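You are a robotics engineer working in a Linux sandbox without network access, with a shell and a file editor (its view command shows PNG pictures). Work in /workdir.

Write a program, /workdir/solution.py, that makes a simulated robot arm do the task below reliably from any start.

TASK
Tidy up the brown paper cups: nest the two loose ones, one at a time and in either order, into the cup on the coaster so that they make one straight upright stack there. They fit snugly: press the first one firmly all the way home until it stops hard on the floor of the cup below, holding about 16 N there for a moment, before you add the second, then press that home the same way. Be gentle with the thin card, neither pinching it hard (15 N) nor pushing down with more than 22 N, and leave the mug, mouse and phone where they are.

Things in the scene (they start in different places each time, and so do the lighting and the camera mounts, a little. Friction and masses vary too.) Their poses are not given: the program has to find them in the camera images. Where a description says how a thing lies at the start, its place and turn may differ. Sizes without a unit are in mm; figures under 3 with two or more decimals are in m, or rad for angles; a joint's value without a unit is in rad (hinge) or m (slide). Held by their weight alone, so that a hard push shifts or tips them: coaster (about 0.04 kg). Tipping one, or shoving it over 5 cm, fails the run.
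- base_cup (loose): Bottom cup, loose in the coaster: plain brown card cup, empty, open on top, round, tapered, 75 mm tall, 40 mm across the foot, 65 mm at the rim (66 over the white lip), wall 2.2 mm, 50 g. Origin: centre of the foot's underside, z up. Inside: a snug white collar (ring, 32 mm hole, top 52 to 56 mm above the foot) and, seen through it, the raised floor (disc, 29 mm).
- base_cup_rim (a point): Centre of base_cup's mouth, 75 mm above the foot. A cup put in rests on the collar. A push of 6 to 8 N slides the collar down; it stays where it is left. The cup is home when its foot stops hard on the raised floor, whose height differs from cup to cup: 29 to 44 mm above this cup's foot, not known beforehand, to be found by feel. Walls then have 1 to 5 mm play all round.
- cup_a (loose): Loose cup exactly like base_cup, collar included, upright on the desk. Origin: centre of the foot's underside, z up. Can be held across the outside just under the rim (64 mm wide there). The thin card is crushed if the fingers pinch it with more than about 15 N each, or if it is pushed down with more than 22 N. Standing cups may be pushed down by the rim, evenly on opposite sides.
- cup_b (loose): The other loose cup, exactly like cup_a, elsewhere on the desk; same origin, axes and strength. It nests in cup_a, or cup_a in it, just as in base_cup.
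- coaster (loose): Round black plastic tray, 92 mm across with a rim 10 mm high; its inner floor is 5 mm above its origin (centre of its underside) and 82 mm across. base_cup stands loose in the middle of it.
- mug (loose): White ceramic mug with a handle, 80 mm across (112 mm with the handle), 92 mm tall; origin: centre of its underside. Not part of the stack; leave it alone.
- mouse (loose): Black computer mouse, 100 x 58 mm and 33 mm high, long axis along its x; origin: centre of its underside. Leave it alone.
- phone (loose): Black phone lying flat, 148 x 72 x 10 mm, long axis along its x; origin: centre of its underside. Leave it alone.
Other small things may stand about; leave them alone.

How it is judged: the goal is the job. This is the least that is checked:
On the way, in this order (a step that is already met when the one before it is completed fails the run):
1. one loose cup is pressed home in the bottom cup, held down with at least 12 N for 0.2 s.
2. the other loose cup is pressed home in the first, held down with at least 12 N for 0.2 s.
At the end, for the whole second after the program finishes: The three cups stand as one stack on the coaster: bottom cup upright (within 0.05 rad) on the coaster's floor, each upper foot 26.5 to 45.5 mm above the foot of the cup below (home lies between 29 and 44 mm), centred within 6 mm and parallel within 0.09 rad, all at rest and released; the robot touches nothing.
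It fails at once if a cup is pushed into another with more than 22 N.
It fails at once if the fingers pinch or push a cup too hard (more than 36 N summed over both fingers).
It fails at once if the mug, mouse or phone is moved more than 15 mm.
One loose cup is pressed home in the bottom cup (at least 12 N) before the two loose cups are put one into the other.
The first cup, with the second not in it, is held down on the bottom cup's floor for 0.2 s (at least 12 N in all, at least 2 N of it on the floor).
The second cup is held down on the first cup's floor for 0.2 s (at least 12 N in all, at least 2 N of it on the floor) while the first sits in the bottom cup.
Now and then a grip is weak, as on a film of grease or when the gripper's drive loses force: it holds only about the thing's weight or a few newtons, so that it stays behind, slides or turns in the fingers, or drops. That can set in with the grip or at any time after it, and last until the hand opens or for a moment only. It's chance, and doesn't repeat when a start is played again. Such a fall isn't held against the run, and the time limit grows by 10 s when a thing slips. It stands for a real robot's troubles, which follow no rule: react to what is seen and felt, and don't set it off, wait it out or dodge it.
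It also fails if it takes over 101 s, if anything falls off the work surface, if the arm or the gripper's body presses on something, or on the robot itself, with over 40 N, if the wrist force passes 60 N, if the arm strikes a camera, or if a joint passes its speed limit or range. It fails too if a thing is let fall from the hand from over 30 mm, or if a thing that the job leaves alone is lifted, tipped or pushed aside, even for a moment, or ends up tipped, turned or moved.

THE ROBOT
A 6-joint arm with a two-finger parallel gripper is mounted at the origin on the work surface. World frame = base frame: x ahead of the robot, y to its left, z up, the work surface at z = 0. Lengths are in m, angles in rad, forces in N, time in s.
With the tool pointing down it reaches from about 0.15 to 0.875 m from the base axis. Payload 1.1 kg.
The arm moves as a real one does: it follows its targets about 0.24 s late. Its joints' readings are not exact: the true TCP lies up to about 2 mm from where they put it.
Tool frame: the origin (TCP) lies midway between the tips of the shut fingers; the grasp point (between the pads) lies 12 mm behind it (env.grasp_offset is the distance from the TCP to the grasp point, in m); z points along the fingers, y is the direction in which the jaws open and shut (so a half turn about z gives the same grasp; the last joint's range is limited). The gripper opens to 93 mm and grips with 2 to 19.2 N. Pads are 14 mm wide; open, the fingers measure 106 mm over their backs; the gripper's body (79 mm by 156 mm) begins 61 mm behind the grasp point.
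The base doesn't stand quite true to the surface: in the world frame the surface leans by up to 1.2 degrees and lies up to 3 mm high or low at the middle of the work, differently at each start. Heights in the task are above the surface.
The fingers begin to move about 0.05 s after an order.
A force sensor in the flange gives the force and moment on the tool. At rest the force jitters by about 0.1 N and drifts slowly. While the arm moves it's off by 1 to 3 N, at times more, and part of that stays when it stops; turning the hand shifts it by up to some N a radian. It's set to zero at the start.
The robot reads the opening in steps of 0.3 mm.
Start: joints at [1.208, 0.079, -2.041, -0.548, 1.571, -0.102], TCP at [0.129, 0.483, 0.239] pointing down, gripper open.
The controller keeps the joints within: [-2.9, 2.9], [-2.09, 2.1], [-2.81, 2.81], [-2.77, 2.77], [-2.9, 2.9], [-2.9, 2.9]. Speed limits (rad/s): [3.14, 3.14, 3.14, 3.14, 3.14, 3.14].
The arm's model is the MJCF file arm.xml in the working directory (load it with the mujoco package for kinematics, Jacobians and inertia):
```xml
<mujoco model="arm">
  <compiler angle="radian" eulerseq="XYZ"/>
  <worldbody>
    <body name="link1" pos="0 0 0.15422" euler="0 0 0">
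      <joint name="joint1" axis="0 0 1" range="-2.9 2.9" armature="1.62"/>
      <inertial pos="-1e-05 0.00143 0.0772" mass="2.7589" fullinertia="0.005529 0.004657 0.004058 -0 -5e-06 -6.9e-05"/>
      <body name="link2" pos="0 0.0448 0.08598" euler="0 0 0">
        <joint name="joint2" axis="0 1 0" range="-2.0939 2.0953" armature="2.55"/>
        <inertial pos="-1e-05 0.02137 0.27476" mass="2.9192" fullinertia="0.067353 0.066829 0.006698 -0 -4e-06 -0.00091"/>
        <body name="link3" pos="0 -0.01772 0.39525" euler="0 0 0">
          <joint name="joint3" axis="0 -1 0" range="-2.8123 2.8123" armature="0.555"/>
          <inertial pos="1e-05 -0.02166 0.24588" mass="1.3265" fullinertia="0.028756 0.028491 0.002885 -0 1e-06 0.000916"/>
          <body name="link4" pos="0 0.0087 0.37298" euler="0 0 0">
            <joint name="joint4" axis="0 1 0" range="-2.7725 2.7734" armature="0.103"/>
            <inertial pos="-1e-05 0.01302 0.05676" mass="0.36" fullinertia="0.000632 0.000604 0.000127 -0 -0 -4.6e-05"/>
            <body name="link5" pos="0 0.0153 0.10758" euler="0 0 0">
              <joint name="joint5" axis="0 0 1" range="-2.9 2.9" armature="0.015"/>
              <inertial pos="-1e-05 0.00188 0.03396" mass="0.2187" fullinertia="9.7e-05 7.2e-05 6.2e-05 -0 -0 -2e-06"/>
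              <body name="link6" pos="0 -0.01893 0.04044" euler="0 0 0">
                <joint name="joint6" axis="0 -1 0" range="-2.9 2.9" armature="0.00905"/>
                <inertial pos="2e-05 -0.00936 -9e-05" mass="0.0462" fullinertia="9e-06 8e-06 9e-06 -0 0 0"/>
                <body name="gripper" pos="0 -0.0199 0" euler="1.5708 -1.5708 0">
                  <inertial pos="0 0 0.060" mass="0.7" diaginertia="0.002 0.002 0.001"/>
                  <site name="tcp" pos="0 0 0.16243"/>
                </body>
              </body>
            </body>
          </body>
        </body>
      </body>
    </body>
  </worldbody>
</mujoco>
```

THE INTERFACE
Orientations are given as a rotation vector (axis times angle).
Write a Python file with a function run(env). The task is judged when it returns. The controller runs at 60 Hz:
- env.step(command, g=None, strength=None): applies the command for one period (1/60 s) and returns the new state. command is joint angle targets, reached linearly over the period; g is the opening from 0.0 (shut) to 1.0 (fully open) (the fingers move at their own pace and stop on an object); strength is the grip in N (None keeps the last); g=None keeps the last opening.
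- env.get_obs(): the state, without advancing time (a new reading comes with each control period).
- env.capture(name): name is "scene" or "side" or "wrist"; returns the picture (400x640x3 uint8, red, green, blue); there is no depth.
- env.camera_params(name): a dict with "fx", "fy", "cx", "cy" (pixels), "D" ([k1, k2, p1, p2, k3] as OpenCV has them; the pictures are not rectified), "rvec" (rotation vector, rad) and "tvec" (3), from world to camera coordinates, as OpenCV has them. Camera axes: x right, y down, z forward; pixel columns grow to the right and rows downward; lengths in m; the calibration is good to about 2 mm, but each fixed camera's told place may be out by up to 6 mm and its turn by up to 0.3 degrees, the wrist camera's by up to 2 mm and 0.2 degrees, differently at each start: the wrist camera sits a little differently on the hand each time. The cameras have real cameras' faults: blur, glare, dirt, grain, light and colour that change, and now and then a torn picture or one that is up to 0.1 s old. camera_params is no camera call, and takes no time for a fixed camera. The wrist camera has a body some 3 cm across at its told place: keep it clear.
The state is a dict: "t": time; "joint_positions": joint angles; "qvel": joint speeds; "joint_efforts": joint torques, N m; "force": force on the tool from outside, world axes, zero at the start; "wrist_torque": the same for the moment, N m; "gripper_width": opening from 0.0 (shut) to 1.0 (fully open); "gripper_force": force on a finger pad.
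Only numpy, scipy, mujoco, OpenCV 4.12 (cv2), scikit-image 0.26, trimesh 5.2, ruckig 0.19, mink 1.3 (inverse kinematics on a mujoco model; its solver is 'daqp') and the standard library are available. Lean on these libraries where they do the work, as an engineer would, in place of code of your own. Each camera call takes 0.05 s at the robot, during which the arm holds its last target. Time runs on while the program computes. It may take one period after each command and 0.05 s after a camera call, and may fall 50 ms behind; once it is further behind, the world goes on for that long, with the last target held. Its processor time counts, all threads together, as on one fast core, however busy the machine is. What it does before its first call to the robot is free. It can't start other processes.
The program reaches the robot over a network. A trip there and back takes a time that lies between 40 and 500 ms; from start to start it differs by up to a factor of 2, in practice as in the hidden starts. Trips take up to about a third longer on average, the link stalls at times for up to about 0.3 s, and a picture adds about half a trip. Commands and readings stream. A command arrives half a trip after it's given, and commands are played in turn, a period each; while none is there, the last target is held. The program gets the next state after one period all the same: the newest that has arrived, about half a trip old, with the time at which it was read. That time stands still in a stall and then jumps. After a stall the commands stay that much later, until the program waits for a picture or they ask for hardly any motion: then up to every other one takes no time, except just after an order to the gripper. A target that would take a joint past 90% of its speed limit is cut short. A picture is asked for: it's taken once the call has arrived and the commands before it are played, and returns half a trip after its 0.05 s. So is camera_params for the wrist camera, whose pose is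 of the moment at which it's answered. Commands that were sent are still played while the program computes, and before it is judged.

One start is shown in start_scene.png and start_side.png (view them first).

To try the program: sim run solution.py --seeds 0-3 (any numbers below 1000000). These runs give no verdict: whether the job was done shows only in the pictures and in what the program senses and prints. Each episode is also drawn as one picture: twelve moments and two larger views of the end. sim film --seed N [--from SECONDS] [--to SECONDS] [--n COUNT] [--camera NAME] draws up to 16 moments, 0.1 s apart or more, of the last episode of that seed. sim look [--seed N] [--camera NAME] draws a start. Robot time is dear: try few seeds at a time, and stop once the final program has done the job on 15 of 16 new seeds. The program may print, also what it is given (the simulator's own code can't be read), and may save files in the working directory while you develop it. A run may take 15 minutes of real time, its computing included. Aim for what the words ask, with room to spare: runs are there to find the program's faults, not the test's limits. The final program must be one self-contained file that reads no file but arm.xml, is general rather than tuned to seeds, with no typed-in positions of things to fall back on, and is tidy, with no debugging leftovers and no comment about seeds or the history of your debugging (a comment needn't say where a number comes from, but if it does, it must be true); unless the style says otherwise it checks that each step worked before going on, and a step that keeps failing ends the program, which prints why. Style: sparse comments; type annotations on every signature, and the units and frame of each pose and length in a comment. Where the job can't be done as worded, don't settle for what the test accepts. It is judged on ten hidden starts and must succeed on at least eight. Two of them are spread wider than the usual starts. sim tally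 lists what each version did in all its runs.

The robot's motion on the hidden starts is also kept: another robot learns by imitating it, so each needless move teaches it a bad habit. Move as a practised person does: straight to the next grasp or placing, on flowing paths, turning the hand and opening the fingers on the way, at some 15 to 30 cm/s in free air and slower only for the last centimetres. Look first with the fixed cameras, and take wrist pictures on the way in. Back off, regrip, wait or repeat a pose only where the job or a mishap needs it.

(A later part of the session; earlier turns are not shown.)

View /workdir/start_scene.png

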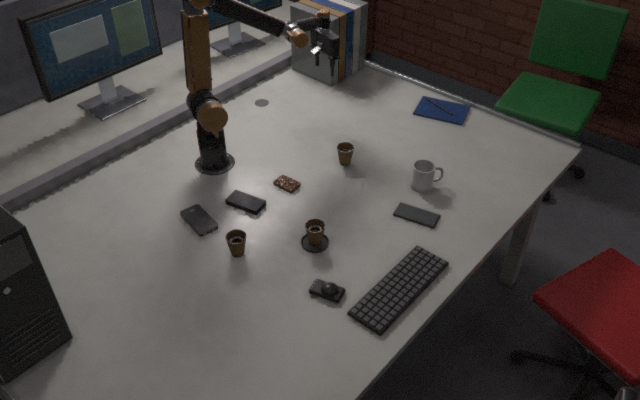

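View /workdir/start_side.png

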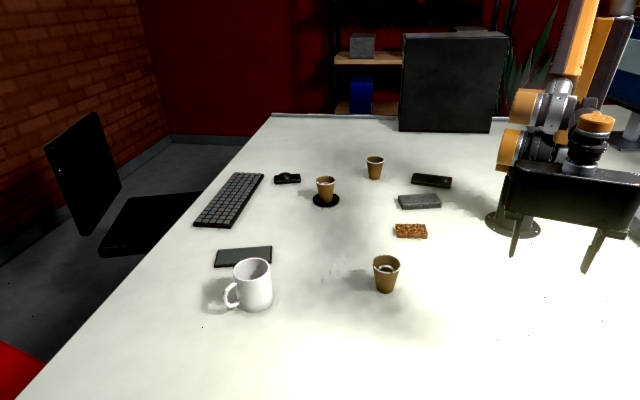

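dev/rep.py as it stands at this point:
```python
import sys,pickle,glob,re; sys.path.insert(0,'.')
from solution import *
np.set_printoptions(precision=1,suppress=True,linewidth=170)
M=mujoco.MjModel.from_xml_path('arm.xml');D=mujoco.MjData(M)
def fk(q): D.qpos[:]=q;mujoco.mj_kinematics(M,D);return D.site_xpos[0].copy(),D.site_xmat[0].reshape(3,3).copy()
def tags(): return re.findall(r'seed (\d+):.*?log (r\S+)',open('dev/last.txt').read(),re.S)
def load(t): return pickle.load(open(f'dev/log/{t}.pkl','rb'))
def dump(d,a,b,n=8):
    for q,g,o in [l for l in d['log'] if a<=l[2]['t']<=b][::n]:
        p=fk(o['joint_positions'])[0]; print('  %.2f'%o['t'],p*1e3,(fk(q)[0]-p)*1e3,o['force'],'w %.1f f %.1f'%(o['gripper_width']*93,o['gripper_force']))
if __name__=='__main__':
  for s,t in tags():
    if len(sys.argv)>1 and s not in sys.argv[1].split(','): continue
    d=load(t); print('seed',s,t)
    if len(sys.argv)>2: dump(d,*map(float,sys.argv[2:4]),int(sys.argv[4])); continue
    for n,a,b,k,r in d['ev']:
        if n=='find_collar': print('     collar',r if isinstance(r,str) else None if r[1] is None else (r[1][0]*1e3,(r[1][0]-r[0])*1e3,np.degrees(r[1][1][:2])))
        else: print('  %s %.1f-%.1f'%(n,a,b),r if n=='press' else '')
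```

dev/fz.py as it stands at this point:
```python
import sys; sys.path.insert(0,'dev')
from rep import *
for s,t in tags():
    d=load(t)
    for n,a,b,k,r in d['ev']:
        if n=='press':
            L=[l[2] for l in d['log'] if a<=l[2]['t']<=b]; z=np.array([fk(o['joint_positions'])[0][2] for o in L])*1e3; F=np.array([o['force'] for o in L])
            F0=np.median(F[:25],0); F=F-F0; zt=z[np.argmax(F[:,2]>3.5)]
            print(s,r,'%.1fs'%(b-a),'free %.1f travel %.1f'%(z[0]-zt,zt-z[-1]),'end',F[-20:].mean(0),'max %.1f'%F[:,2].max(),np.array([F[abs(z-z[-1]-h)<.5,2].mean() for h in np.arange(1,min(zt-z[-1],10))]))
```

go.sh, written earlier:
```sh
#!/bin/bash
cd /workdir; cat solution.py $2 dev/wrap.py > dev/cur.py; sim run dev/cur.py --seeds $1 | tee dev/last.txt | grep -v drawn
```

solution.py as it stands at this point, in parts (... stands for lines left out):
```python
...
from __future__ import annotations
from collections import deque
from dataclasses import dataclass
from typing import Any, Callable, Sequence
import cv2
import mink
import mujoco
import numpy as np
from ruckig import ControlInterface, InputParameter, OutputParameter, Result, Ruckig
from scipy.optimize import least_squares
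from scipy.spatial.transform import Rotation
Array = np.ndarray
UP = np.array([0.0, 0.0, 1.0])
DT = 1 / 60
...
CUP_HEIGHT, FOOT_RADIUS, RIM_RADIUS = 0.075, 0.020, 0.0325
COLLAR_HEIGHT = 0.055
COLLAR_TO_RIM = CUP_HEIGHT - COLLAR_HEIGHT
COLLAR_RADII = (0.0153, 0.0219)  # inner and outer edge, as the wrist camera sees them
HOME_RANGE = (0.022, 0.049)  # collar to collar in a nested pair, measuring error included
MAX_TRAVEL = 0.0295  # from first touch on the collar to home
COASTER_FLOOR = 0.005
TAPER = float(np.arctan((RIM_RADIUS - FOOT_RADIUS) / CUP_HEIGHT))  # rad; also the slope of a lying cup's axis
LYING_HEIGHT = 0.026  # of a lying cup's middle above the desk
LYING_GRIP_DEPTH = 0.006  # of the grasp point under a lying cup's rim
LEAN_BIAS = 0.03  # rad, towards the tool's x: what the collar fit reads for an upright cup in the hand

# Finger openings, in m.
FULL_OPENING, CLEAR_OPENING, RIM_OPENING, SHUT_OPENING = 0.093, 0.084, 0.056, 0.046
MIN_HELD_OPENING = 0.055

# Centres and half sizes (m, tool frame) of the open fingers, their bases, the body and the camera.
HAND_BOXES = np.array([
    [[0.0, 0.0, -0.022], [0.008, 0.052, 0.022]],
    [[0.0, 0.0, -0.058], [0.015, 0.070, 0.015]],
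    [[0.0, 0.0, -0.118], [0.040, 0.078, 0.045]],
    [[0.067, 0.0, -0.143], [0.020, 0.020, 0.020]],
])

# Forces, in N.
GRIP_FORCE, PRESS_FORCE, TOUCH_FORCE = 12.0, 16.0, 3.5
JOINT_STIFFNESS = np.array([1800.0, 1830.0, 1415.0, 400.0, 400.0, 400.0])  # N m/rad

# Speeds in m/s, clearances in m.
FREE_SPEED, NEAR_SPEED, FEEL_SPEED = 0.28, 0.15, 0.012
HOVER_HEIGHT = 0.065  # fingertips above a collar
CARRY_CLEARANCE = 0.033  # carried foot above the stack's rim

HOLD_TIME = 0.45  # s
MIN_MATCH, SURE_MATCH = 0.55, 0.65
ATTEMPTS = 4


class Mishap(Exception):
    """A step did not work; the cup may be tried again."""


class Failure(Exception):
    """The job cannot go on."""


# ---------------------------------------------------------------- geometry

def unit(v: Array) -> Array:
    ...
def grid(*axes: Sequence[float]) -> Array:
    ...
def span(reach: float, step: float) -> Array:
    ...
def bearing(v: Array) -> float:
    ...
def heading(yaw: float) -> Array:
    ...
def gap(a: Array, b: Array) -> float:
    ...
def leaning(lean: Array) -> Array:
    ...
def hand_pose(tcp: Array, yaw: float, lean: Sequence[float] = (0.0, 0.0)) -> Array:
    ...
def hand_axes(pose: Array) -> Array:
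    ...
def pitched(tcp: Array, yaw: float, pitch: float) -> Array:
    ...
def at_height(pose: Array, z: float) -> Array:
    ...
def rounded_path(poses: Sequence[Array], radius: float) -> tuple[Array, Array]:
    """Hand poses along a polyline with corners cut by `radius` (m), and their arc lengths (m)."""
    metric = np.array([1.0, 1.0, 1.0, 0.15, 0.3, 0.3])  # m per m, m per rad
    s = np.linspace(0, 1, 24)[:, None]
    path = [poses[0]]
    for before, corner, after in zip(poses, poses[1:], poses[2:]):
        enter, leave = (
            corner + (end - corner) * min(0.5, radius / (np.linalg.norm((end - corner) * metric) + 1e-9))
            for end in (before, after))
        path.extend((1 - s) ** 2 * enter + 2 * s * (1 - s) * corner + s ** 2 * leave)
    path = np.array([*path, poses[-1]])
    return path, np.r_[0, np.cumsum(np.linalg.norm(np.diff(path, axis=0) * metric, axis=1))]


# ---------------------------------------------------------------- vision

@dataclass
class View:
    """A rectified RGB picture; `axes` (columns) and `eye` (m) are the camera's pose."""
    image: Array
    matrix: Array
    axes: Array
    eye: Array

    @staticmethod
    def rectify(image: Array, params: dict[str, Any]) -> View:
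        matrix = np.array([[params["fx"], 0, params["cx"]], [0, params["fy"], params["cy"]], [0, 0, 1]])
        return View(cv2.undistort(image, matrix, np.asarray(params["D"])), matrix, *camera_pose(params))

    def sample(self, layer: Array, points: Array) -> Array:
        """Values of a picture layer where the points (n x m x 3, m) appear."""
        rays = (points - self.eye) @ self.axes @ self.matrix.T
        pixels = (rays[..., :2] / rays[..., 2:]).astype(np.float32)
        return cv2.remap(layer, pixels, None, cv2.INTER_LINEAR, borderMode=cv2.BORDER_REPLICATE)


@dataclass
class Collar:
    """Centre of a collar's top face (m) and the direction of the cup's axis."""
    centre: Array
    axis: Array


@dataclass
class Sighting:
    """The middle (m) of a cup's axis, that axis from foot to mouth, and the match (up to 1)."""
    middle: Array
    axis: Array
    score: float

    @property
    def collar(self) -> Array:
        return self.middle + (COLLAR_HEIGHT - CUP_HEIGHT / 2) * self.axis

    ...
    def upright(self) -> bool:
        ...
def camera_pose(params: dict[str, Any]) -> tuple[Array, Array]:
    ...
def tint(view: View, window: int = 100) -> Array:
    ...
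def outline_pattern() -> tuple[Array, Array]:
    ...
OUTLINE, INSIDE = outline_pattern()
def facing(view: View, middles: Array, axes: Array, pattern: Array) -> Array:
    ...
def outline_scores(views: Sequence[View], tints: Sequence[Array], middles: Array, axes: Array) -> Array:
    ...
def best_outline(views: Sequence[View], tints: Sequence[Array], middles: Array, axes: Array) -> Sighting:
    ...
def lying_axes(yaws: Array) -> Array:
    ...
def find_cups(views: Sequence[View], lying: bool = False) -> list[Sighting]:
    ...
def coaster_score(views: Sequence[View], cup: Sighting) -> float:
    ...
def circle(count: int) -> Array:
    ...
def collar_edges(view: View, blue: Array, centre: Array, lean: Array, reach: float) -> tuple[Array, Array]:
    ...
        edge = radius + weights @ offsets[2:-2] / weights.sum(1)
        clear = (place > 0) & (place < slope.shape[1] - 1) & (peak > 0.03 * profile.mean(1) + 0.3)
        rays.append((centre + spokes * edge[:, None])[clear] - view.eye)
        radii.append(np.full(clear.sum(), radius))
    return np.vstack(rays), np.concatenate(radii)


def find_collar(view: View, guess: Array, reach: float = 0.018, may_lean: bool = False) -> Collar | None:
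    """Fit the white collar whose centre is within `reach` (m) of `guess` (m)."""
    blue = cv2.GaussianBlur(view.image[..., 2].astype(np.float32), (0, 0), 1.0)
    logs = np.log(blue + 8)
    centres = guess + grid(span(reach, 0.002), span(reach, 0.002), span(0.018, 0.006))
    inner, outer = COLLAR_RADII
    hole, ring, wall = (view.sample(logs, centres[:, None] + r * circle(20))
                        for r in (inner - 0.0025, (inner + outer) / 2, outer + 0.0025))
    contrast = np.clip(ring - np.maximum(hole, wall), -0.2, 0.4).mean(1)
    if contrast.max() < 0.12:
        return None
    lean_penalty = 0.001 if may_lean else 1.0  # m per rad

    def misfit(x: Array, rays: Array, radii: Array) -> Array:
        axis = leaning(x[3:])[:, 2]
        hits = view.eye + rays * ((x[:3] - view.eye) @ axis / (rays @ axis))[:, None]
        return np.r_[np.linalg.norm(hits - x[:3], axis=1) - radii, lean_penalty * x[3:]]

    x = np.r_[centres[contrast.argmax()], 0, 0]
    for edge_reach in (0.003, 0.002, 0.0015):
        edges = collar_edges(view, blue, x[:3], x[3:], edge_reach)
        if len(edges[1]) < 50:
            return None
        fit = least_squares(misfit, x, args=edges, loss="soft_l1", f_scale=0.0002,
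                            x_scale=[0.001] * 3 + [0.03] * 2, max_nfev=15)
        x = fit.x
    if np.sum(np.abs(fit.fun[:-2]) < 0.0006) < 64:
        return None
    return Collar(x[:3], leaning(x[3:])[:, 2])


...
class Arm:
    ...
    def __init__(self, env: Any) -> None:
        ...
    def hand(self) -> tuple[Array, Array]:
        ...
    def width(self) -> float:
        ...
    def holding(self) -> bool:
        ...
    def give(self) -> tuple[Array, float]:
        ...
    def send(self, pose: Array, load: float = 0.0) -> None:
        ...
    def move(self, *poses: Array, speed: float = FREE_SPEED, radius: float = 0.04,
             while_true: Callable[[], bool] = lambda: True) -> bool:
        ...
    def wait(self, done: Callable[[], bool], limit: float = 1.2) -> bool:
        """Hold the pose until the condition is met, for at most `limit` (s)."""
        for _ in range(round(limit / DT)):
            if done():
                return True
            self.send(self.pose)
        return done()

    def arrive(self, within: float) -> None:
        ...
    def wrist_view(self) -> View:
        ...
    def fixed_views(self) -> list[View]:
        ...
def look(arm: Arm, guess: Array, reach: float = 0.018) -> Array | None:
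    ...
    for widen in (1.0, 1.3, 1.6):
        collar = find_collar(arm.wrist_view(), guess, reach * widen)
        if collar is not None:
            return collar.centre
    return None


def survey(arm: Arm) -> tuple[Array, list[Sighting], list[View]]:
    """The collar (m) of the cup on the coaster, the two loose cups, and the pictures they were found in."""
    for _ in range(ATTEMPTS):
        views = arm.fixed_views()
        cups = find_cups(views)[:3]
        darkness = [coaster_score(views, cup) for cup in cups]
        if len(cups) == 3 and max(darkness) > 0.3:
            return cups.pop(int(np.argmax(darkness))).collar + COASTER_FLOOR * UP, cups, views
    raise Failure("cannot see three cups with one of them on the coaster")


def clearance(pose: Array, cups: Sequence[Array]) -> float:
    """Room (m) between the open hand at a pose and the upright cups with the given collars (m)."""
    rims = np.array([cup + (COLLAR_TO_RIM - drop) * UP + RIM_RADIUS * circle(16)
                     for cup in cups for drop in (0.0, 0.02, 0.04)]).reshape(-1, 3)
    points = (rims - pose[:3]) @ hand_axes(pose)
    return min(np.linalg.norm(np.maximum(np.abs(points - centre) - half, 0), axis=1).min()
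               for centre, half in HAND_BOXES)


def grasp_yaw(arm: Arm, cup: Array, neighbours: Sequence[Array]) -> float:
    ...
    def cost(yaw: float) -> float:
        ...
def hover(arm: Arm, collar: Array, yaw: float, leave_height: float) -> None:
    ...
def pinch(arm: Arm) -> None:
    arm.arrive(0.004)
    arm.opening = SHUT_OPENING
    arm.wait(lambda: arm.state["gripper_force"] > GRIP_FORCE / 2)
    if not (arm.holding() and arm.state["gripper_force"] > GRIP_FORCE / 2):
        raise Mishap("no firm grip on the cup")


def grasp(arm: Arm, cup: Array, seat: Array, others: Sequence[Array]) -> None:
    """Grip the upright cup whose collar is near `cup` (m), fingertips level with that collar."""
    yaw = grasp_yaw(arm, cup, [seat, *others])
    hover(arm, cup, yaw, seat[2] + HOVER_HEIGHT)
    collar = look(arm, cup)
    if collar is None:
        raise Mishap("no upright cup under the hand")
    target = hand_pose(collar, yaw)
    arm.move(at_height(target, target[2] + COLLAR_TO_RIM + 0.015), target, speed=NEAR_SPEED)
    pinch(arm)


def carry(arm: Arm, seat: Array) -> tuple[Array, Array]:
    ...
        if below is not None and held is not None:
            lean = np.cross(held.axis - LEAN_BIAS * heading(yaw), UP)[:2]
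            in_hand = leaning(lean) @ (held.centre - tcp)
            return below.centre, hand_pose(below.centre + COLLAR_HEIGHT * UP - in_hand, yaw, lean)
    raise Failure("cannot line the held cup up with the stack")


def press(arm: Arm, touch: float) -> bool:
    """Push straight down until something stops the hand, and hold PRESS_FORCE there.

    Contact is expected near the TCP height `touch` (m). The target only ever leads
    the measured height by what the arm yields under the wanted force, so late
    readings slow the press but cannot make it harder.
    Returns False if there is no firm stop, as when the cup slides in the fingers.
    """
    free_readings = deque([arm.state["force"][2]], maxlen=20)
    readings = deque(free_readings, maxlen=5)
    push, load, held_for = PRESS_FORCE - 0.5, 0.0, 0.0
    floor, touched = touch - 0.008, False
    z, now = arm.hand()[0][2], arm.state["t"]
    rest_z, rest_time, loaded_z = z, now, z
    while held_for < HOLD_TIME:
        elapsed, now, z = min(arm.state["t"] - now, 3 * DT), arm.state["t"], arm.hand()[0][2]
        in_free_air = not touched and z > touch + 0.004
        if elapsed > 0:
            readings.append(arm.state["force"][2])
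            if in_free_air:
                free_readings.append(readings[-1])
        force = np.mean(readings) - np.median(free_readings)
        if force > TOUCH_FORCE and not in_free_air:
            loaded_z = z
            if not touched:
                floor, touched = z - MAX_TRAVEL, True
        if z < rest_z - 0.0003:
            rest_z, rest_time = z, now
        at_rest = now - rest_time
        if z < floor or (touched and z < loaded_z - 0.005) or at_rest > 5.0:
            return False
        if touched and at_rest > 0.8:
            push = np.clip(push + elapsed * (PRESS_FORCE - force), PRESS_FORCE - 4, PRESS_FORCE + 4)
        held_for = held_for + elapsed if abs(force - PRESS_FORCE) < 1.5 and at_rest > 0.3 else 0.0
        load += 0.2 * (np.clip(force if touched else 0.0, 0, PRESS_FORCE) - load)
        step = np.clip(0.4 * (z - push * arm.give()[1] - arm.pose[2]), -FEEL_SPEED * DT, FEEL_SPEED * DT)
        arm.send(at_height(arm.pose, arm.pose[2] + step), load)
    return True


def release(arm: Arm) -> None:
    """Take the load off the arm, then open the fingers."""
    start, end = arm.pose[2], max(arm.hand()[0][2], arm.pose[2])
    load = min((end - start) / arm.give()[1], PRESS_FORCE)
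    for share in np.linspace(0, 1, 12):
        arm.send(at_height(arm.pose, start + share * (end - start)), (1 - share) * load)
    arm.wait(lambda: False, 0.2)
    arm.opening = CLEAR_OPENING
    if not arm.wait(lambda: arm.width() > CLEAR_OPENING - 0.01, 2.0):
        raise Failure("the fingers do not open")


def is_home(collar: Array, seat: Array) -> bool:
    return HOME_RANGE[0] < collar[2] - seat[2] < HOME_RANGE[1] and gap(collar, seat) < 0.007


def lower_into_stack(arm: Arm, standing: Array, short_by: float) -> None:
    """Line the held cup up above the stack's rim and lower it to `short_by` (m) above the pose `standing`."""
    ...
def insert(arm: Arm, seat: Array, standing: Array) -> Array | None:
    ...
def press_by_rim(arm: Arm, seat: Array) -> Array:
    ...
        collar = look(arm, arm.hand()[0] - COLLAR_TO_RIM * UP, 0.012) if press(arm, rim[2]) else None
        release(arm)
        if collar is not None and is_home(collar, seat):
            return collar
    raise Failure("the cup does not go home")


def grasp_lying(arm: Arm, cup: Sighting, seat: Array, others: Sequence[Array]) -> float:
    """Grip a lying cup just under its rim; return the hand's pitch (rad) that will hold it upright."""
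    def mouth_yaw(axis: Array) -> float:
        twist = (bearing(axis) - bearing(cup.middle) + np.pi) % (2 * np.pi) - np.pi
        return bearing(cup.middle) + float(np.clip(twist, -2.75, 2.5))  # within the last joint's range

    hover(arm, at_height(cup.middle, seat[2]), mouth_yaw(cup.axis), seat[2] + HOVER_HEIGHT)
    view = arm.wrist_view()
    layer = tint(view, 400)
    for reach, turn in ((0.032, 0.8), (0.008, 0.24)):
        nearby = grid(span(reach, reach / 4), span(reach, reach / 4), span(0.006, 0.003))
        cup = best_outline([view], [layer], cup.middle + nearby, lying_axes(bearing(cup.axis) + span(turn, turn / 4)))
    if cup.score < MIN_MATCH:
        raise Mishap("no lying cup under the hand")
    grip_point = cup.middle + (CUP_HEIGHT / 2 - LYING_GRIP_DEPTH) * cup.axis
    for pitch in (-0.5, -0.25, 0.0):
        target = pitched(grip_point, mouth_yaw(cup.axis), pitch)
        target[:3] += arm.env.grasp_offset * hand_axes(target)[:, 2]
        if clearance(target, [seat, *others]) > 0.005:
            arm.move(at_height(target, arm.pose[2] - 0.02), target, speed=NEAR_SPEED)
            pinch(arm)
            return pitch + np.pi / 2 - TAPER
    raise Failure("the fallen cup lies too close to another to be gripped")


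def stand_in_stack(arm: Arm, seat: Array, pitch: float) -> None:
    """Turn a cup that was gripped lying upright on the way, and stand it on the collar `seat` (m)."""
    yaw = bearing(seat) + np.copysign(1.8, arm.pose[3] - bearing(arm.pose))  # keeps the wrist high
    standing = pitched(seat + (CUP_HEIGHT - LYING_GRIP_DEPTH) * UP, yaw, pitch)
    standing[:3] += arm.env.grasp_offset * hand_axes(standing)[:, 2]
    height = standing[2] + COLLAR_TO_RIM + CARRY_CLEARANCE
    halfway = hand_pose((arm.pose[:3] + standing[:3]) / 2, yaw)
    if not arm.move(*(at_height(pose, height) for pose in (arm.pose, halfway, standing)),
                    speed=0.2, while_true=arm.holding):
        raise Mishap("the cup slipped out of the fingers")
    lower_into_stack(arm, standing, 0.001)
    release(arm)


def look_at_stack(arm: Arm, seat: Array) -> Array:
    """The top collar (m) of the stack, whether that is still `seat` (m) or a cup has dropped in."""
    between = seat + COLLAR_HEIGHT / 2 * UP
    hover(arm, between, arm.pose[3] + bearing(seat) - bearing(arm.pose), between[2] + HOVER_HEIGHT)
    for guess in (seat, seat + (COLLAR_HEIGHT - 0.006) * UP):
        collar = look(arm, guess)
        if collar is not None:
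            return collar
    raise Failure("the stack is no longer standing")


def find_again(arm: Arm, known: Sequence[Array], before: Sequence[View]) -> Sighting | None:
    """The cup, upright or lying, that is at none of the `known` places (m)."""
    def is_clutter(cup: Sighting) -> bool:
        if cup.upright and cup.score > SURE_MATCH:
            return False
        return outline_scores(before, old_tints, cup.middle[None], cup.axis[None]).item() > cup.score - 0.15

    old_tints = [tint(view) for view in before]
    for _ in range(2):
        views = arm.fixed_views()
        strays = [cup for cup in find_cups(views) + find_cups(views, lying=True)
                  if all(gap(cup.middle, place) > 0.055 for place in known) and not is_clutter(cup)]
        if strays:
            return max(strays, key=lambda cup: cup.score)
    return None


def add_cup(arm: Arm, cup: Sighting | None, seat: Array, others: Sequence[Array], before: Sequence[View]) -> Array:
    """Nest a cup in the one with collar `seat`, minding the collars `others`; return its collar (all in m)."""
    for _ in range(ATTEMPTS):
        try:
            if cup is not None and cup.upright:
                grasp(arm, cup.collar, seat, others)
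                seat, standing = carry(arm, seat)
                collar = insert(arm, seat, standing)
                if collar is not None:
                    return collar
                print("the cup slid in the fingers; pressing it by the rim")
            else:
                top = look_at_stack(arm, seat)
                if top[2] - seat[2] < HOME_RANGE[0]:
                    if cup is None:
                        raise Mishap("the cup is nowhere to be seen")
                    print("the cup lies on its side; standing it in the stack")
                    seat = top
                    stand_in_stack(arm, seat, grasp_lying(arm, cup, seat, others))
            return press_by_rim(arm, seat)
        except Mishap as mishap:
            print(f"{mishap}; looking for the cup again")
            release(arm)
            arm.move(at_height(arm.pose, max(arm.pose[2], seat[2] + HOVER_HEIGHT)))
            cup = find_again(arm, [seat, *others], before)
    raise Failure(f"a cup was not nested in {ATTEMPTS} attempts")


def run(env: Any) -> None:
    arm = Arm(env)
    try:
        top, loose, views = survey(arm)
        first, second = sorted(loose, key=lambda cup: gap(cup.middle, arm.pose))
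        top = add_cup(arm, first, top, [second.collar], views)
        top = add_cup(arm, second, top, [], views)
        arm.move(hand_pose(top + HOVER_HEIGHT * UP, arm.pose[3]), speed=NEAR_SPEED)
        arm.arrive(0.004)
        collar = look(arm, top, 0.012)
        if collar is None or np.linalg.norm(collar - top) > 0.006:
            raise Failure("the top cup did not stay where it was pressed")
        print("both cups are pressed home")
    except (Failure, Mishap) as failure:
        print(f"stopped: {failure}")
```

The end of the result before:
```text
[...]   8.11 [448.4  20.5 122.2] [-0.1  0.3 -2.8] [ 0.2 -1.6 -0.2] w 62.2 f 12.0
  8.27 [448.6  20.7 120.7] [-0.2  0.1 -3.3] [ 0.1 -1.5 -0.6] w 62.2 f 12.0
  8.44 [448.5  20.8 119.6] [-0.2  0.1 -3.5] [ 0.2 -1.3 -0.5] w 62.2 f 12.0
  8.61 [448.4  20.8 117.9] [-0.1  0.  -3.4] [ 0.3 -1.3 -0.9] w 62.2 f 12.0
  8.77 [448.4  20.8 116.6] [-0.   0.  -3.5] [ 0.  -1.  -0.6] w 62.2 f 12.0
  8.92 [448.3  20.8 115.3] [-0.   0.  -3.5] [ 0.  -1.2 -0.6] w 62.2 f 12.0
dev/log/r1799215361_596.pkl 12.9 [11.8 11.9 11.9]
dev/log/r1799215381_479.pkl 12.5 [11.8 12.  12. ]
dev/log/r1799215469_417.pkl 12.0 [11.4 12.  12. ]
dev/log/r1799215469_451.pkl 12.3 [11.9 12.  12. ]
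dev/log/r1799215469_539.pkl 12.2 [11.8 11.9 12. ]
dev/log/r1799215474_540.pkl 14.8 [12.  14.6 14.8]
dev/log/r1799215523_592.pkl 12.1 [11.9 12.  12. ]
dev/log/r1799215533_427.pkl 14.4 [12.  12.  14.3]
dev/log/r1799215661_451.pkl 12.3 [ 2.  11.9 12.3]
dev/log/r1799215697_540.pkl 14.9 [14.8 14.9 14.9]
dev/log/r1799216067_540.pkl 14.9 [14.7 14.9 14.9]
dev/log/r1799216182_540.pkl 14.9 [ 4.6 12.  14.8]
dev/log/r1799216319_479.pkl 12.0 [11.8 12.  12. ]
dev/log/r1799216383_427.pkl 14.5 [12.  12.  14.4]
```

```bash
cd /workdir; python - <<'E'
import sys; sys.path.insert(0,'dev')
from rep import *
for t in('r1799216383_427','r1799216319_479'):
  d=load(t)
  for n,a,b,k,r in d['ev']:
    if n=='press': dump(d,b-2.9,b,7); print()
E
```

```text
  10.54 [429.2  66.6 108.5] [-1.7 -0.2 -3.5] [-1.1 -1.9  6.5] w 63.4 f 14.3
  10.67 [429.2  66.6 107.9] [-1.7 -0.2 -3.4] [-0.8 -1.8  6.4] w 63.4 f 14.3
  10.78 [429.2  66.6 107.3] [-1.7 -0.2 -3.5] [-1.  -2.1  6.3] w 63.4 f 14.3
  10.88 [429.4  66.6 107. ] [-2.  -0.2 -3.6] [-1.6 -1.7  8.7] w 63.4 f 14.3
  11.01 [430.   66.7 106.9] [-3.  -0.3 -3.7] [-1.6 -1.2 11.2] w 63.4 f 14.4
  11.12 [430.4  66.8 106.9] [-4.  -0.4 -3.7] [-2.1 -1.1 13.4] w 63.4 f 14.5
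  11.25 [430.5  66.8 106.9] [-4.6 -0.4 -3.7] [-2.3 -1.1 14. ] w 63.7 f 14.1
  11.36 [430.4  66.8 106.9] [-4.7 -0.4 -3.7] [-2.3 -1.2 14.8] w 63.7 f 14.1
  11.37 [430.4  66.8 106.9] [-4.8 -0.4 -3.7] [-2.3 -1.3 14.7] w 63.7 f 14.1
  11.37 [430.4  66.8 106.9] [-4.8 -0.4 -3.7] [-2.3 -1.3 14.7] w 63.7 f 14.1
  11.71 [430.1  66.7 106.7] [-4.7 -0.4 -3.6] [-2.3 -2.1 19.3] w 63.7 f 13.9
  11.83 [430.   66.7 106.7] [-4.7 -0.4 -3.7] [-1.9 -2.2 18.6] w 63.7 f 13.9
  11.92 [429.9  66.7 106.7] [-4.7 -0.4 -3.7] [-1.9 -2.3 18.7] w 63.7 f 13.9
  12.06 [429.9  66.7 106.7] [-4.6 -0.4 -3.6] [-2.  -2.3 18.7] w 63.7 f 13.9
  12.18 [429.8  66.7 106.7] [-4.5 -0.4 -3.5] [-2.1 -2.5 18.7] w 63.7 f 13.8
  12.30 [429.8  66.7 106.7] [-4.5 -0.3 -3.4] [-1.8 -2.4 18.9] w 63.7 f 13.8
  12.42 [429.7  66.6 106.7] [-4.4 -0.3 -3.3] [-1.7 -2.4 18.6] w 63.7 f 13.8
  12.53 [429.6  66.6 106.7] [-4.3 -0.3 -3.3] [-1.8 -2.5 18.2] w 63.7 f 13.8
  12.63 [429.6  66.6 106.7] [-4.3 -0.3 -3.2] [-1.7 -2.4 17.8] w 63.7 f 13.8
  12.76 [429.5  66.6 106.7] [-4.2 -0.3 -3.1] [-1.6 -2.3 17.7] w 63.7 f 13.8
  12.88 [429.4  66.6 106.7] [-4.1 -0.3 -3.1] [-1.5 -2.3 17.4] w 63.7 f 13.8
  13.00 [429.4  66.6 106.7] [-4.1 -0.3 -3. ] [-1.3 -2.4 17. ] w 63.7 f 13.8
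  13.11 [429.3  66.6 106.7] [-4.  -0.3 -3. ] [-1.5 -2.3 16.8] w 63.7 f 13.8
  13.22 [429.3  66.6 106.7] [-4.  -0.3 -3. ] [-1.5 -2.3 16.4] w 63.7 f 13.8
  13.34 [429.2  66.6 106.7] [-3.9 -0.2 -3. ] [-1.3 -2.5 16.3] w 63.7 f 13.8

  26.98 [428.7  66.6 142.1] [-2.6 -0.3 -4. ] [-1.3 -1.5  9.5] w 64.1 f 12.0
  27.08 [429.2  66.7 142.1] [-3.5 -0.4 -4. ] [-1.7 -1.3 11.8] w 64.1 f 12.0
  27.20 [429.6  66.7 142.1] [-4.3 -0.5 -4. ] [-1.7 -1.3 13.3] w 64.1 f 12.0
  27.32 [429.6  66.7 142.1] [-4.7 -0.5 -4. ] [-1.7 -1.2 13.4] w 64.1 f 12.0
  27.41 [429.6  66.7 142.1] [-4.7 -0.5 -4. ] [-1.7 -1.4 14. ] w 64.1 f 12.0
  27.56 [429.4  66.7 141.9] [-4.8 -0.5 -4. ] [-1.8 -1.3 16.6] w 64.1 f 12.0
  27.68 [429.3  66.7 141.9] [-5.  -0.5 -4. ] [-2.  -1.6 18.1] w 64.1 f 12.0
  27.77 [429.1  66.7 141.9] [-4.9 -0.5 -4. ] [-2.1 -1.5 18.4] w 64.1 f 12.0
  27.86 [429.   66.7 141.9] [-4.8 -0.4 -4. ] [-1.8 -1.7 18.6] w 64.1 f 12.0
  28.01 [428.8  66.7 141.8] [-4.6 -0.4 -4. ] [-1.6 -1.8 18.4] w 64.1 f 12.0
  28.12 [428.7  66.7 141.8] [-4.5 -0.4 -4. ] [-1.8 -1.7 18.7] w 64.1 f 12.0
  28.26 [428.7  66.7 141.8] [-4.5 -0.4 -4. ] [-1.8 -1.8 18.7] w 64.1 f 12.0
  28.36 [428.7  66.7 141.8] [-4.5 -0.4 -4. ] [-1.8 -1.8 18.8] w 64.1 f 12.0
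  28.48 [428.7  66.7 141.8] [-4.5 -0.4 -4. ] [-1.9 -1.7 18.9] w 64.1 f 12.0
  28.60 [428.7  66.7 141.8] [-4.5 -0.4 -4. ] [-1.8 -1.9 18.8] w 64.1 f 12.0
  28.71 [428.7  66.7 141.8] [-4.5 -0.4 -3.9] [-1.9 -1.8 18.9] w 64.1 f 12.0
  28.84 [428.7  66.7 141.8] [-4.5 -0.4 -3.8] [-1.6 -1.8 18.9] w 64.1 f 12.0
  28.95 [428.7  66.7 141.8] [-4.5 -0.4 -3.7] [-1.7 -1.8 19. ] w 64.1 f 12.0
  29.06 [428.6  66.6 141.8] [-4.4 -0.4 -3.6] [-1.6 -1.7 18.5] w 64.1 f 12.0
  29.19 [428.5  66.6 141.8] [-4.3 -0.4 -3.5] [-1.5 -1.7 18.1] w 64.1 f 12.0
  29.30 [428.4  66.6 141.8] [-4.2 -0.4 -3.5] [-1.6 -1.6 17.7] w 64.1 f 12.0
  29.42 [428.4  66.6 141.8] [-4.2 -0.4 -3.4] [-1.5 -1.6 17.4] w 64.1 f 12.0
  29.53 [428.3  66.6 141.8] [-4.1 -0.4 -3.4] [-1.3 -1.7 17.1] w 64.1 f 12.0
  29.62 [428.3  66.6 141.8] [-4.1 -0.4 -3.4] [-1.5 -1.7 17.1] w 64.1 f 12.0
  29.77 [428.2  66.6 141.9] [-4.  -0.4 -3.3] [-1.4 -1.8 16.7] w 64.1 f 12.0

  11.84 [484.7 -65.  105.4] [-2.1  0.5 -4. ] [ 4.3 -4.4  6.1] w 63.1 f 11.9
  11.93 [484.7 -65.  105. ] [-2.   0.5 -4.1] [ 4.8 -4.3  6.1] w 63.1 f 11.9
  12.06 [484.8 -65.1 104.5] [-2.1  0.5 -4.1] [ 4.6 -4.   7.3] w 63.1 f 11.9
  12.18 [485.2 -65.1 104.4] [-2.9  0.7 -4.2] [ 3.7 -3.9  9.7] w 63.1 f 11.8
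  12.30 [485.6 -65.2 104.4] [-3.8  0.9 -4.2] [ 2.8 -3.7 11.6] w 63.1 f 11.8
  12.42 [485.8 -65.3 104.3] [-4.5  1.1 -4.2] [ 2.5 -3.8 13. ] w 63.1 f 11.8
  12.52 [485.9 -65.3 104.3] [-4.8  1.1 -4.2] [ 2.8 -3.8 13.1] w 63.1 f 11.8
  12.66 [485.8 -65.3 104.3] [-4.9  1.2 -4.2] [ 2.9 -3.6 15. ] w 63.1 f 11.8
  12.76 [485.7 -65.3 104.2] [-5.1  1.2 -4.2] [ 2.7 -3.7 16.6] w 63.1 f 11.8
  12.88 [485.6 -65.2 104.2] [-5.2  1.2 -4.2] [ 2.7 -3.4 18.2] w 63.1 f 11.8
  13.01 [485.4 -65.2 104.1] [-5.   1.2 -4.2] [ 3.4 -3.8 18.1] w 63.1 f 11.8
  13.12 [485.2 -65.1 104.1] [-4.9  1.1 -4.2] [ 3.5 -3.8 17.9] w 63.1 f 11.8
  13.24 [485.2 -65.1 104.1] [-4.8  1.1 -4.2] [ 3.7 -3.8 17.8] w 63.1 f 11.8
  13.34 [485.1 -65.1 104.1] [-4.7  1.1 -4.2] [ 3.7 -3.7 17.8] w 63.1 f 11.9
  13.47 [485.1 -65.1 104.1] [-4.7  1.1 -4.2] [ 3.8 -3.7 17.6] w 63.1 f 11.9
  13.59 [485.1 -65.1 104.1] [-4.7  1.1 -4.2] [ 3.7 -3.8 17.7] w 63.1 f 11.9
  13.71 [485.1 -65.1 104.1] [-4.7  1.1 -4.2] [ 3.8 -3.9 17.9] w 63.1 f 11.9
  13.82 [485.1 -65.1 104.1] [-4.7  1.1 -4.1] [ 3.8 -3.8 17.9] w 63.1 f 11.9
  13.92 [485.1 -65.1 104.1] [-4.7  1.1 -4.1] [ 3.6 -3.8 17.7] w 63.1 f 11.9
  14.06 [485.  -65.1 104.2] [-4.7  1.1 -4. ] [ 3.8 -3.8 17.5] w 63.1 f 11.9
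  14.17 [485.  -65.1 104.2] [-4.6  1.1 -3.9] [ 3.8 -3.7 17.4] w 63.1 f 11.9
  14.29 [485.  -65.1 104.2] [-4.6  1.1 -3.9] [ 4.  -3.7 17. ] w 63.1 f 11.9
  14.39 [484.9 -65.1 104.2] [-4.6  1.1 -3.9] [ 4.  -3.9 16.8] w 63.1 f 11.9
  14.53 [484.9 -65.1 104.2] [-4.5  1.1 -3.8] [ 4.  -4.  16.7] w 63.1 f 11.9
  14.64 [484.9 -65.  104.2] [-4.5  1.  -3.8] [ 4.1 -4.2 16.2] w 63.1 f 11.9

  27.84 [484.2 -64.1 145.5] [-1.8  0.4 -4.4] [ 3.8 -4.2  6.2] w 64.1 f 12.0
  27.98 [484.2 -64.1 145. ] [-1.8  0.4 -4.4] [ 3.6 -4.1  6.1] w 64.1 f 12.0
  28.08 [484.2 -64.1 144.4] [-1.8  0.4 -4.3] [ 4.3 -4.1  6.3] w 64.1 f 12.0
  28.18 [484.2 -64.1 143.8] [-1.8  0.4 -4.4] [ 3.9 -4.1  6.2] w 64.1 f 12.0
  28.30 [484.2 -64.1 143.2] [-1.7  0.4 -4.4] [ 3.9 -3.8  6.3] w 64.1 f 12.0
  28.40 [484.2 -64.1 142.7] [-1.8  0.4 -4.4] [ 4.1 -4.   6.4] w 64.1 f 12.0
  28.42 [484.2 -64.1 142.6] [-1.8  0.4 -4.5] [ 3.8 -3.9  6.6] w 64.1 f 12.0
  28.42 [484.2 -64.1 142.6] [-1.8  0.4 -4.5] [ 3.8 -3.9  6.6] w 64.1 f 12.0
  28.78 [485.2 -64.2 142.3] [-3.4  0.6 -4.5] [ 3.2 -3.6 11. ] w 64.1 f 12.0
  28.90 [485.5 -64.2 142.3] [-4.   0.7 -4.5] [ 3.  -3.7 11.7] w 64.1 f 12.0
  29.02 [485.7 -64.2 142.2] [-4.5  0.8 -4.5] [ 3.  -3.3 12.6] w 64.1 f 12.0
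  29.13 [485.7 -64.2 142.2] [-4.7  0.9 -4.5] [ 2.8 -3.7 12.9] w 64.1 f 12.0
  29.25 [485.6 -64.2 142.2] [-4.7  0.9 -4.5] [ 2.7 -3.5 13.7] w 64.1 f 12.0
  29.37 [485.5 -64.2 142.1] [-4.9  0.9 -4.5] [ 3.  -3.7 15.5] w 64.1 f 12.0
  29.48 [485.4 -64.2 142.1] [-5.1  1.  -4.5] [ 3.1 -3.8 16.8] w 64.1 f 12.0
  29.60 [485.4 -64.2 142.1] [-5.1  1.  -4.5] [ 3.  -3.9 17.9] w 64.1 f 12.0
  29.73 [485.2 -64.2 142.1] [-5.   1.  -4.5] [ 3.1 -3.9 17.6] w 64.1 f 12.0
  29.84 [485.  -64.1 142.1] [-4.8  0.9 -4.4] [ 3.3 -4.3 17.5] w 64.1 f 12.0
  29.96 [484.9 -64.1 142.1] [-4.7  0.9 -4.3] [ 3.4 -4.  17.4] w 64.1 f 12.0
  30.07 [484.8 -64.1 142.1] [-4.6  0.9 -4.3] [ 3.6 -4.2 17.3] w 64.1 f 12.0
  30.15 [484.8 -64.1 142.1] [-4.6  0.9 -4.2] [ 3.4 -4.4 17.3] w 64.1 f 12.0
  30.15 [484.8 -64.1 142.1] [-4.6  0.9 -4.2] [ 3.4 -4.4 17.3] w 64.1 f 12.0
  30.41 [484.7 -64.1 142.1] [-4.5  0.9 -4.2] [ 3.7 -4.4 16.8] w 64.1 f 12.0
  30.53 [484.6 -64.1 142.1] [-4.4  0.9 -4.1] [ 3.8 -4.3 17. ] w 64.1 f 12.0
  30.65 [484.6 -64.1 142.1] [-4.4  0.9 -4.1] [ 3.9 -4.2 16.7] w 64.1 f 12.0
```

```bash
cd /workdir; python - <<'E'
s=open('solution.py').read()
def cut(a,b,new):
    global s
    i=s.index(a); j=s.index(b,i) if b else len(s); s=s[:i]+new+s[j:]
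def rep(a,b):
    global s
    assert s.count(a)==1,a; s=s.replace(a,b)
rep("GRIP_FORCE, PRESS_FORCE, TOUCH_FORCE = 12.0, 16.0, 3.5\n","GRIP_FORCE, PRESS_FORCE, TOUCH_FORCE = 11.0, 16.0, 3.5\nRUB_FORCE = 9.0  # more than a collar alone needs\n")
rep("# N m/rad\n","# N m/rad\nBOW_COUPLING = 0.17  # share of the load that cancelling the arm's bowing adds to the push\n")
rep('''class Failure(''','''class Askew(Mishap):
    """The cup is in the stack, but not straight and centred."""


class Failure(''')
rep('''    @property
    def collar(self)''','''    @staticmethod
    def nested_in(seat: Array) -> Sighting:
        """A cup somewhere between resting on the collar `seat` (m) and home."""
        return Sighting(seat + (CUP_HEIGHT / 2 - 0.012) * UP, UP, 1.0)

    @property
    def collar(self)''')
cut('def look(','def survey','''def look(arm: Arm, guess: Array, reach: float = 0.018, in_hand: bool = False) -> Collar | None:
    """The collar near `guess` (m) in the wrist camera, retaking spoilt pictures."""
    for widen in (1.0, 1.3, 1.6):
        collar = find_collar(arm.wrist_view(), guess, reach * widen, in_hand)
        if collar is not None:
            return collar
    return None


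''')
rep('''may_lean: bool = False) -> Collar | None:
    """Fit the white collar whose centre is within `reach` (m) of `guess` (m)."""''','''in_hand: bool = False) -> Collar | None:
    """Fit the white collar within `reach` (m) of `guess` (m); its lean is measured only between the fingers."""''')
rep("0.001 if may_lean else","0.001 if in_hand else")
rep("    return Collar(x[:3], leaning(x[3:])[:, 2])","    bias = LEAN_BIAS * np.cross(UP, view.axes[:, 0]) if in_hand else 0.0\n    return Collar(x[:3], unit(leaning(x[3:])[:, 2] - bias))")
rep("LEAN_BIAS = 0.03  # rad, towards the tool's x: what the collar fit reads for an upright cup in the hand","LEAN_BIAS = 0.03  # rad, towards the camera: what the collar fit reads for an upright cup in the hand\nMAX_OFFSET, MAX_LEAN = 0.004, 0.07  # m and rad, of a nested cup that counts as straight")
cut('def grasp(','def press(','''def grasp(arm: Arm, cup: Array, seat: Array, others: Sequence[Array]) -> Array:
    """Grip the upright cup whose collar is near `cup` (m), fingertips level with that collar; return it."""
    neighbours = [*others] if gap(cup, seat) < RIM_RADIUS else [seat, *others]
    yaw = grasp_yaw(arm, cup, neighbours)
    hover(arm, cup, yaw, seat[2] + HOVER_HEIGHT)
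    collar = look(arm, cup)
    if collar is None:
        raise Mishap("no upright cup under the hand")
    target = hand_pose(collar.centre, yaw)
    arm.move(at_height(target, target[2] + COLLAR_TO_RIM + 0.015), target, speed=NEAR_SPEED)
    pinch(arm)
    return collar.centre


def carry(arm: Arm, seat: Array, sunk: float) -> tuple[Array, Array]:
    """Bring the held cup over the collar near `seat` (m), which has been pushed down by `sunk` (m).

    Returns `seat` as now seen and the hand pose that stands the cup upright on that collar.
    """
    yaw = arm.pose[3] + bearing(seat) - bearing(arm.pose)
    height = seat[2] + COLLAR_TO_RIM + CARRY_CLEARANCE + COLLAR_HEIGHT
    short = seat - 0.015 * heading(yaw)  # so that the held cup does not hide the collar
    if not arm.move(at_height(arm.pose, height), at_height(hand_pose(short, yaw), height),
                    radius=0.05, while_true=arm.holding):
        raise Mishap("the cup slipped out of the fingers")
    arm.arrive(0.003)
    for widen in (1.0, 1.3, 1.6, 1.6):
        view = arm.wrist_view()
        if not arm.holding():
            raise Mishap("the cup slipped out of the fingers")
        tcp, _ = arm.hand()
        below = find_collar(view, seat - sunk * UP, 0.018 * widen)
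        held = find_collar(view, tcp - 0.006 * UP, 0.012 * widen, in_hand=True)
        if below is not None and held is not None:
            lean = np.cross(held.axis, UP)[:2]
            in_hand = leaning(lean) @ (held.centre - tcp)
            standing = hand_pose(below.centre + COLLAR_HEIGHT * UP - in_hand, yaw, lean)
            return at_height(below.centre, seat[2]) if sunk else below.centre, standing
    raise Failure("cannot line the held cup up with the stack")


''')
rep("push, load, held_for = PRESS_FORCE - 0.5, 0.0, 0.0","sliding: list[tuple[float, float]] = []\n    push, load, held_for = PRESS_FORCE + 0.5, 0.0, 0.0")
rep("            loaded_z = z\n","            loaded_z = z\n            sliding.append((z, force))\n")
rep("PRESS_FORCE - 4, PRESS_FORCE + 4)","PRESS_FORCE - 3, PRESS_FORCE + 4.5)")
rep("        step = np.clip(0.4 * (z - push * arm.give()[1] - arm.pose[2])","        lead = (push - BOW_COUPLING * load) * arm.give()[1]\n        step = np.clip(0.4 * (z - lead - arm.pose[2])")
rep('''load)
    return True
''','''load)
    drag = [force for height, force in sliding if 0.0015 < height - z < 0.004]
    if drag and np.median(drag) > RUB_FORCE:
        raise Askew("the cup rubs on the wall of the one below")
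    return True
''')
cut('def is_home(','def grasp_lying','''def check_home(collar: Collar | None, seat: Array) -> Array:
    """The collar (m) of a released cup, provided it sits straight and deep over the collar `seat` (m)."""
    if collar is None or not HOME_RANGE[0] < collar.centre[2] - seat[2] < HOME_RANGE[1]:
        raise Askew("the cup is not down at its home")
    if gap(collar.centre, seat) > MAX_OFFSET or np.linalg.norm(collar.axis[:2]) > MAX_LEAN:
        raise Askew("the cup is not straight in the stack")
    return collar.centre


def lower_into_stack(arm: Arm, standing: Array, short_by: float, sunk: float) -> None:
    """Line the held cup up above the stack's rim and lower it to `short_by` (m) above the pose `standing`."""
    above_rim = at_height(standing, standing[2] + sunk + COLLAR_TO_RIM + 0.012)
    arm.move(above_rim, at_height(standing, standing[2] + short_by), speed=NEAR_SPEED, radius=0.02)
    arm.arrive(0.004)


def insert(arm: Arm, seat: Array, standing: Array, sunk: float) -> Array | None:
    """Stand the held cup on the collar `seat` (m), press it home and let go.

    Returns its collar (m), or None if it slid in the fingers and may not be home.
    """
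    lower_into_stack(arm, standing, 0.007, sunk)
    stopped = arm.holding() and press(arm, standing[2])
    tcp, _ = arm.hand()
    release(arm)
    collar = look(arm, tcp, 0.012, in_hand=True) if stopped else None
    if collar is None:
        return None
    slide = collar.centre[2] - tcp[2] - (seat[2] - sunk + COLLAR_HEIGHT - standing[2])
    may_have_pressed_lower_rim = slide > 0.004 and tcp[2] < seat[2] + COLLAR_TO_RIM + 0.006
    return None if may_have_pressed_lower_rim else check_home(collar, seat)


def press_by_rim(arm: Arm, seat: Array) -> Array:
    """With the fingertips, press home the cup standing over the collar `seat` (m); return its collar."""
    expected = Sighting.nested_in(seat).collar
    hover(arm, expected, arm.pose[3], expected[2] + HOVER_HEIGHT)
    collar = look(arm, expected, 0.012)
    if collar is None:
        raise Mishap("the cup is not in the stack")
    if gap(collar.centre, seat) > MAX_OFFSET / 2:
        raise Askew("the cup stands off centre")
    rim = hand_pose(collar.centre + COLLAR_TO_RIM * UP, arm.pose[3])
    arm.opening = RIM_OPENING
    arm.move(at_height(rim, rim[2] + 0.009), speed=NEAR_SPEED)
    arm.arrive(0.003)
    if not press(arm, rim[2]):
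        raise Askew("the cup found no firm stop")
    release(arm)
    return check_home(look(arm, arm.hand()[0] - COLLAR_TO_RIM * UP, 0.012), seat)


''')
rep("lower_into_stack(arm, standing, 0.001)","lower_into_stack(arm, standing, 0.002, 0.0)")
cut('def look_at_stack','def find_again','''def look_at_stack(arm: Arm, seat: Array) -> Array:
    """The top collar (m) of the stack, whether that is still `seat` (m) or a cup has dropped in."""
    nested = Sighting.nested_in(seat).collar
    hover(arm, nested, arm.pose[3] + bearing(seat) - bearing(arm.pose), nested[2] + HOVER_HEIGHT)
    collar = look(arm, seat) or look(arm, nested)
    if collar is None:
        raise Failure("the stack is no longer standing")
    return collar.centre


''')
cut('def add_cup','def run','''def add_cup(arm: Arm, cup: Sighting | None, seat: Array, others: Sequence[Array], before: Sequence[View]) -> Array:
    """Nest a cup in the one with collar `seat`, minding the collars `others`; return its collar (all in m)."""
    sunk = 0.0
    for _ in range(ATTEMPTS):
        try:
            if cup is None or not cup.upright:
                top = look_at_stack(arm, seat)
                if top[2] - seat[2] < HOME_RANGE[0]:
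                    if cup is None:
                        raise Mishap("the cup is nowhere to be seen")
                    print("the cup lies on its side; standing it in the stack")
                    seat = at_height(top, seat[2]) if sunk else top
                    stand_in_stack(arm, seat, grasp_lying(arm, cup, seat, others))
                cup = Sighting.nested_in(seat)
            gripped = grasp(arm, cup.collar, seat, others)
            if gap(gripped, seat) < RIM_RADIUS:
                sunk = max(seat[2] + COLLAR_HEIGHT - gripped[2], sunk)
            seat, standing = carry(arm, seat, sunk)
            collar = insert(arm, seat, standing, sunk)
            if collar is not None:
                return collar
            print("the cup slid in the fingers; pressing it by the rim")
            return press_by_rim(arm, seat)
        except Askew as mishap:
            print(f"{mishap}; lifting it to centre it afresh")
            release(arm)
            cup = Sighting.nested_in(seat)
        except Mishap as mishap:
            print(f"{mishap}; looking for the cup again")
            release(arm)
            arm.move(at_height(arm.pose, max(arm.pose[2], seat[2] + HOVER_HEIGHT)))
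            cup = find_again(arm, [seat, *others], before)
    raise Failure(f"a cup was not nested in {ATTEMPTS} attempts")


''')
rep("np.linalg.norm(collar - top) > 0.006","np.linalg.norm(collar.centre - top) > MAX_OFFSET")
rep('''    """Take the load off the arm, then open the fingers."""
''','''    """Take the load off the arm, then open the fingers, unless they are open already."""
    if arm.opening == CLEAR_OPENING:
        return
''')
rep('''    return min(np.linalg.norm(np.maximum(np.abs(points - centre) - half, 0), axis=1).min()''','''    return min(np.linalg.norm(np.maximum(np.abs(points - centre) - half, 0), axis=1).min(initial=1.0)''')
open('solution.py','w').write(s)
E
python - <<'E'
import numpy as np
# tool x = heading(0), tool y = (0,-1,0); camera x axis = tool y
print(np.cross([0,0,1],[0,-1,0]))
E
cat > dev/h_skew.py <<'E'

_carry=carry; _n=[0]
def carry(arm,seat,sunk):
    s,st=_carry(arm,seat,sunk); _n[0]+=1
    if _n[0]==1: st=st+np.r_[0,.004,0,0,0,0]
    if _n[0]==3: st=st+np.r_[-.003,0,0,0,0,0]
    return s,st
E
dev/go.sh 4 dev/h_skew.py; python dev/fz.py; python dev/rep.py | grep -v -E 'hover|pinch|release'
```

```text
[1 0 0]
seed 4: ran (55.68 s, 0.09 s of it while the program computed)
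  peaks (forces smoothed over 0.04 s; joint_speed as a share of its limit): {'wrist_N': 16.64, 'joint_speed': 0.26}
  printed:
    the cup slid in the fingers; pressing it by the rim
    the cup stands off centre; lifting it to centre it afresh
    both cups are pressed home
    log r1799216649_540
1 run
4 False 20.4s free 11.0 travel 22.2 end [ 0.2 -1.2 14.1] max 14.4 [12.9 12.4 12.1 11.7 11.4 11.1 10.4  8.8  7.6]
4 True 3.3s free 13.9 travel 3.2 end [ 1.1  0.1 15.5] max 17.1 [6.1 6.3 4.2]
4 True 5.7s free 11.0 travel 18.0 end [ 0.7 -0.2 16.1] max 17.1 [6.2 6.4 6.6 6.7 6.7 6.6 6.8 6.6 6.5]
seed 4 r1799216649_540
  survey 0.1-0.6 
     collar (array([570. , 367.8,  55.4]), array([ 8.5, -2.5, -1.6]), array([0., 0.]))
  grasp 0.6-4.8 
     collar (array([544.5, -29.8,  61.8]), array([ 3.9, -0.5, -2.7]), array([-0., -0.]))
     collar (array([525.3, -27.8, 171.1]), array([-0.4,  0.2,  4.5]), array([0.8, 0.8]))
  carry 4.8-7.8 
  press 8.7-29.1 False
  insert 7.8-29.8 
     collar (array([545.3, -27.6,  96.1]), array([ 0.9,  2.2, -8.7]), array([0., 0.]))
  press_by_rim 29.8-31.1 
     collar (array([545.5, -27.4,  95.4]), array([ 1. ,  2.4, -9.4]), array([0., 0.]))
  grasp 31.1-33.0 
     collar (array([544.4, -29.5,  41.7]), array([-0.1,  0.3,  1.3]), array([-0.,  0.]))
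     collar (array([529.7, -28.9, 166.7]), array([0. , 0. , 3.5]), array([1. , 0.9]))
  carry 33.0-34.4 
  press 35.5-38.8 True
     collar (array([545.6, -28.9,  90.9]), array([ 0.4,  0.7, -2.3]), array([1.6, 1.2]))
  insert 34.4-39.7 
     collar (array([ 433.8, -199.9,   60.2]), array([ 4.6, -0.9,  1.3]), array([0., 0.]))
  grasp 39.7-43.1 
     collar (array([545.3, -28.3,  91.2]), array([-0.3,  0.6,  0.3]), array([0., 0.]))
     collar (array([530.5, -28.5, 197. ]), array([0.2, 0.2, 4.1]), array([1.3, 0.8]))
  carry 43.1-45.4 
  press 46.4-52.1 True
     collar (array([543. , -27.6, 128. ]), array([ 0.3,  1. , -1.5]), array([1.5, 0.8]))
  insert 45.4-53.0 
     collar (array([543.1, -27.4, 130.5]), array([0.1, 0.2, 2.5]), array([0., 0.]))
```

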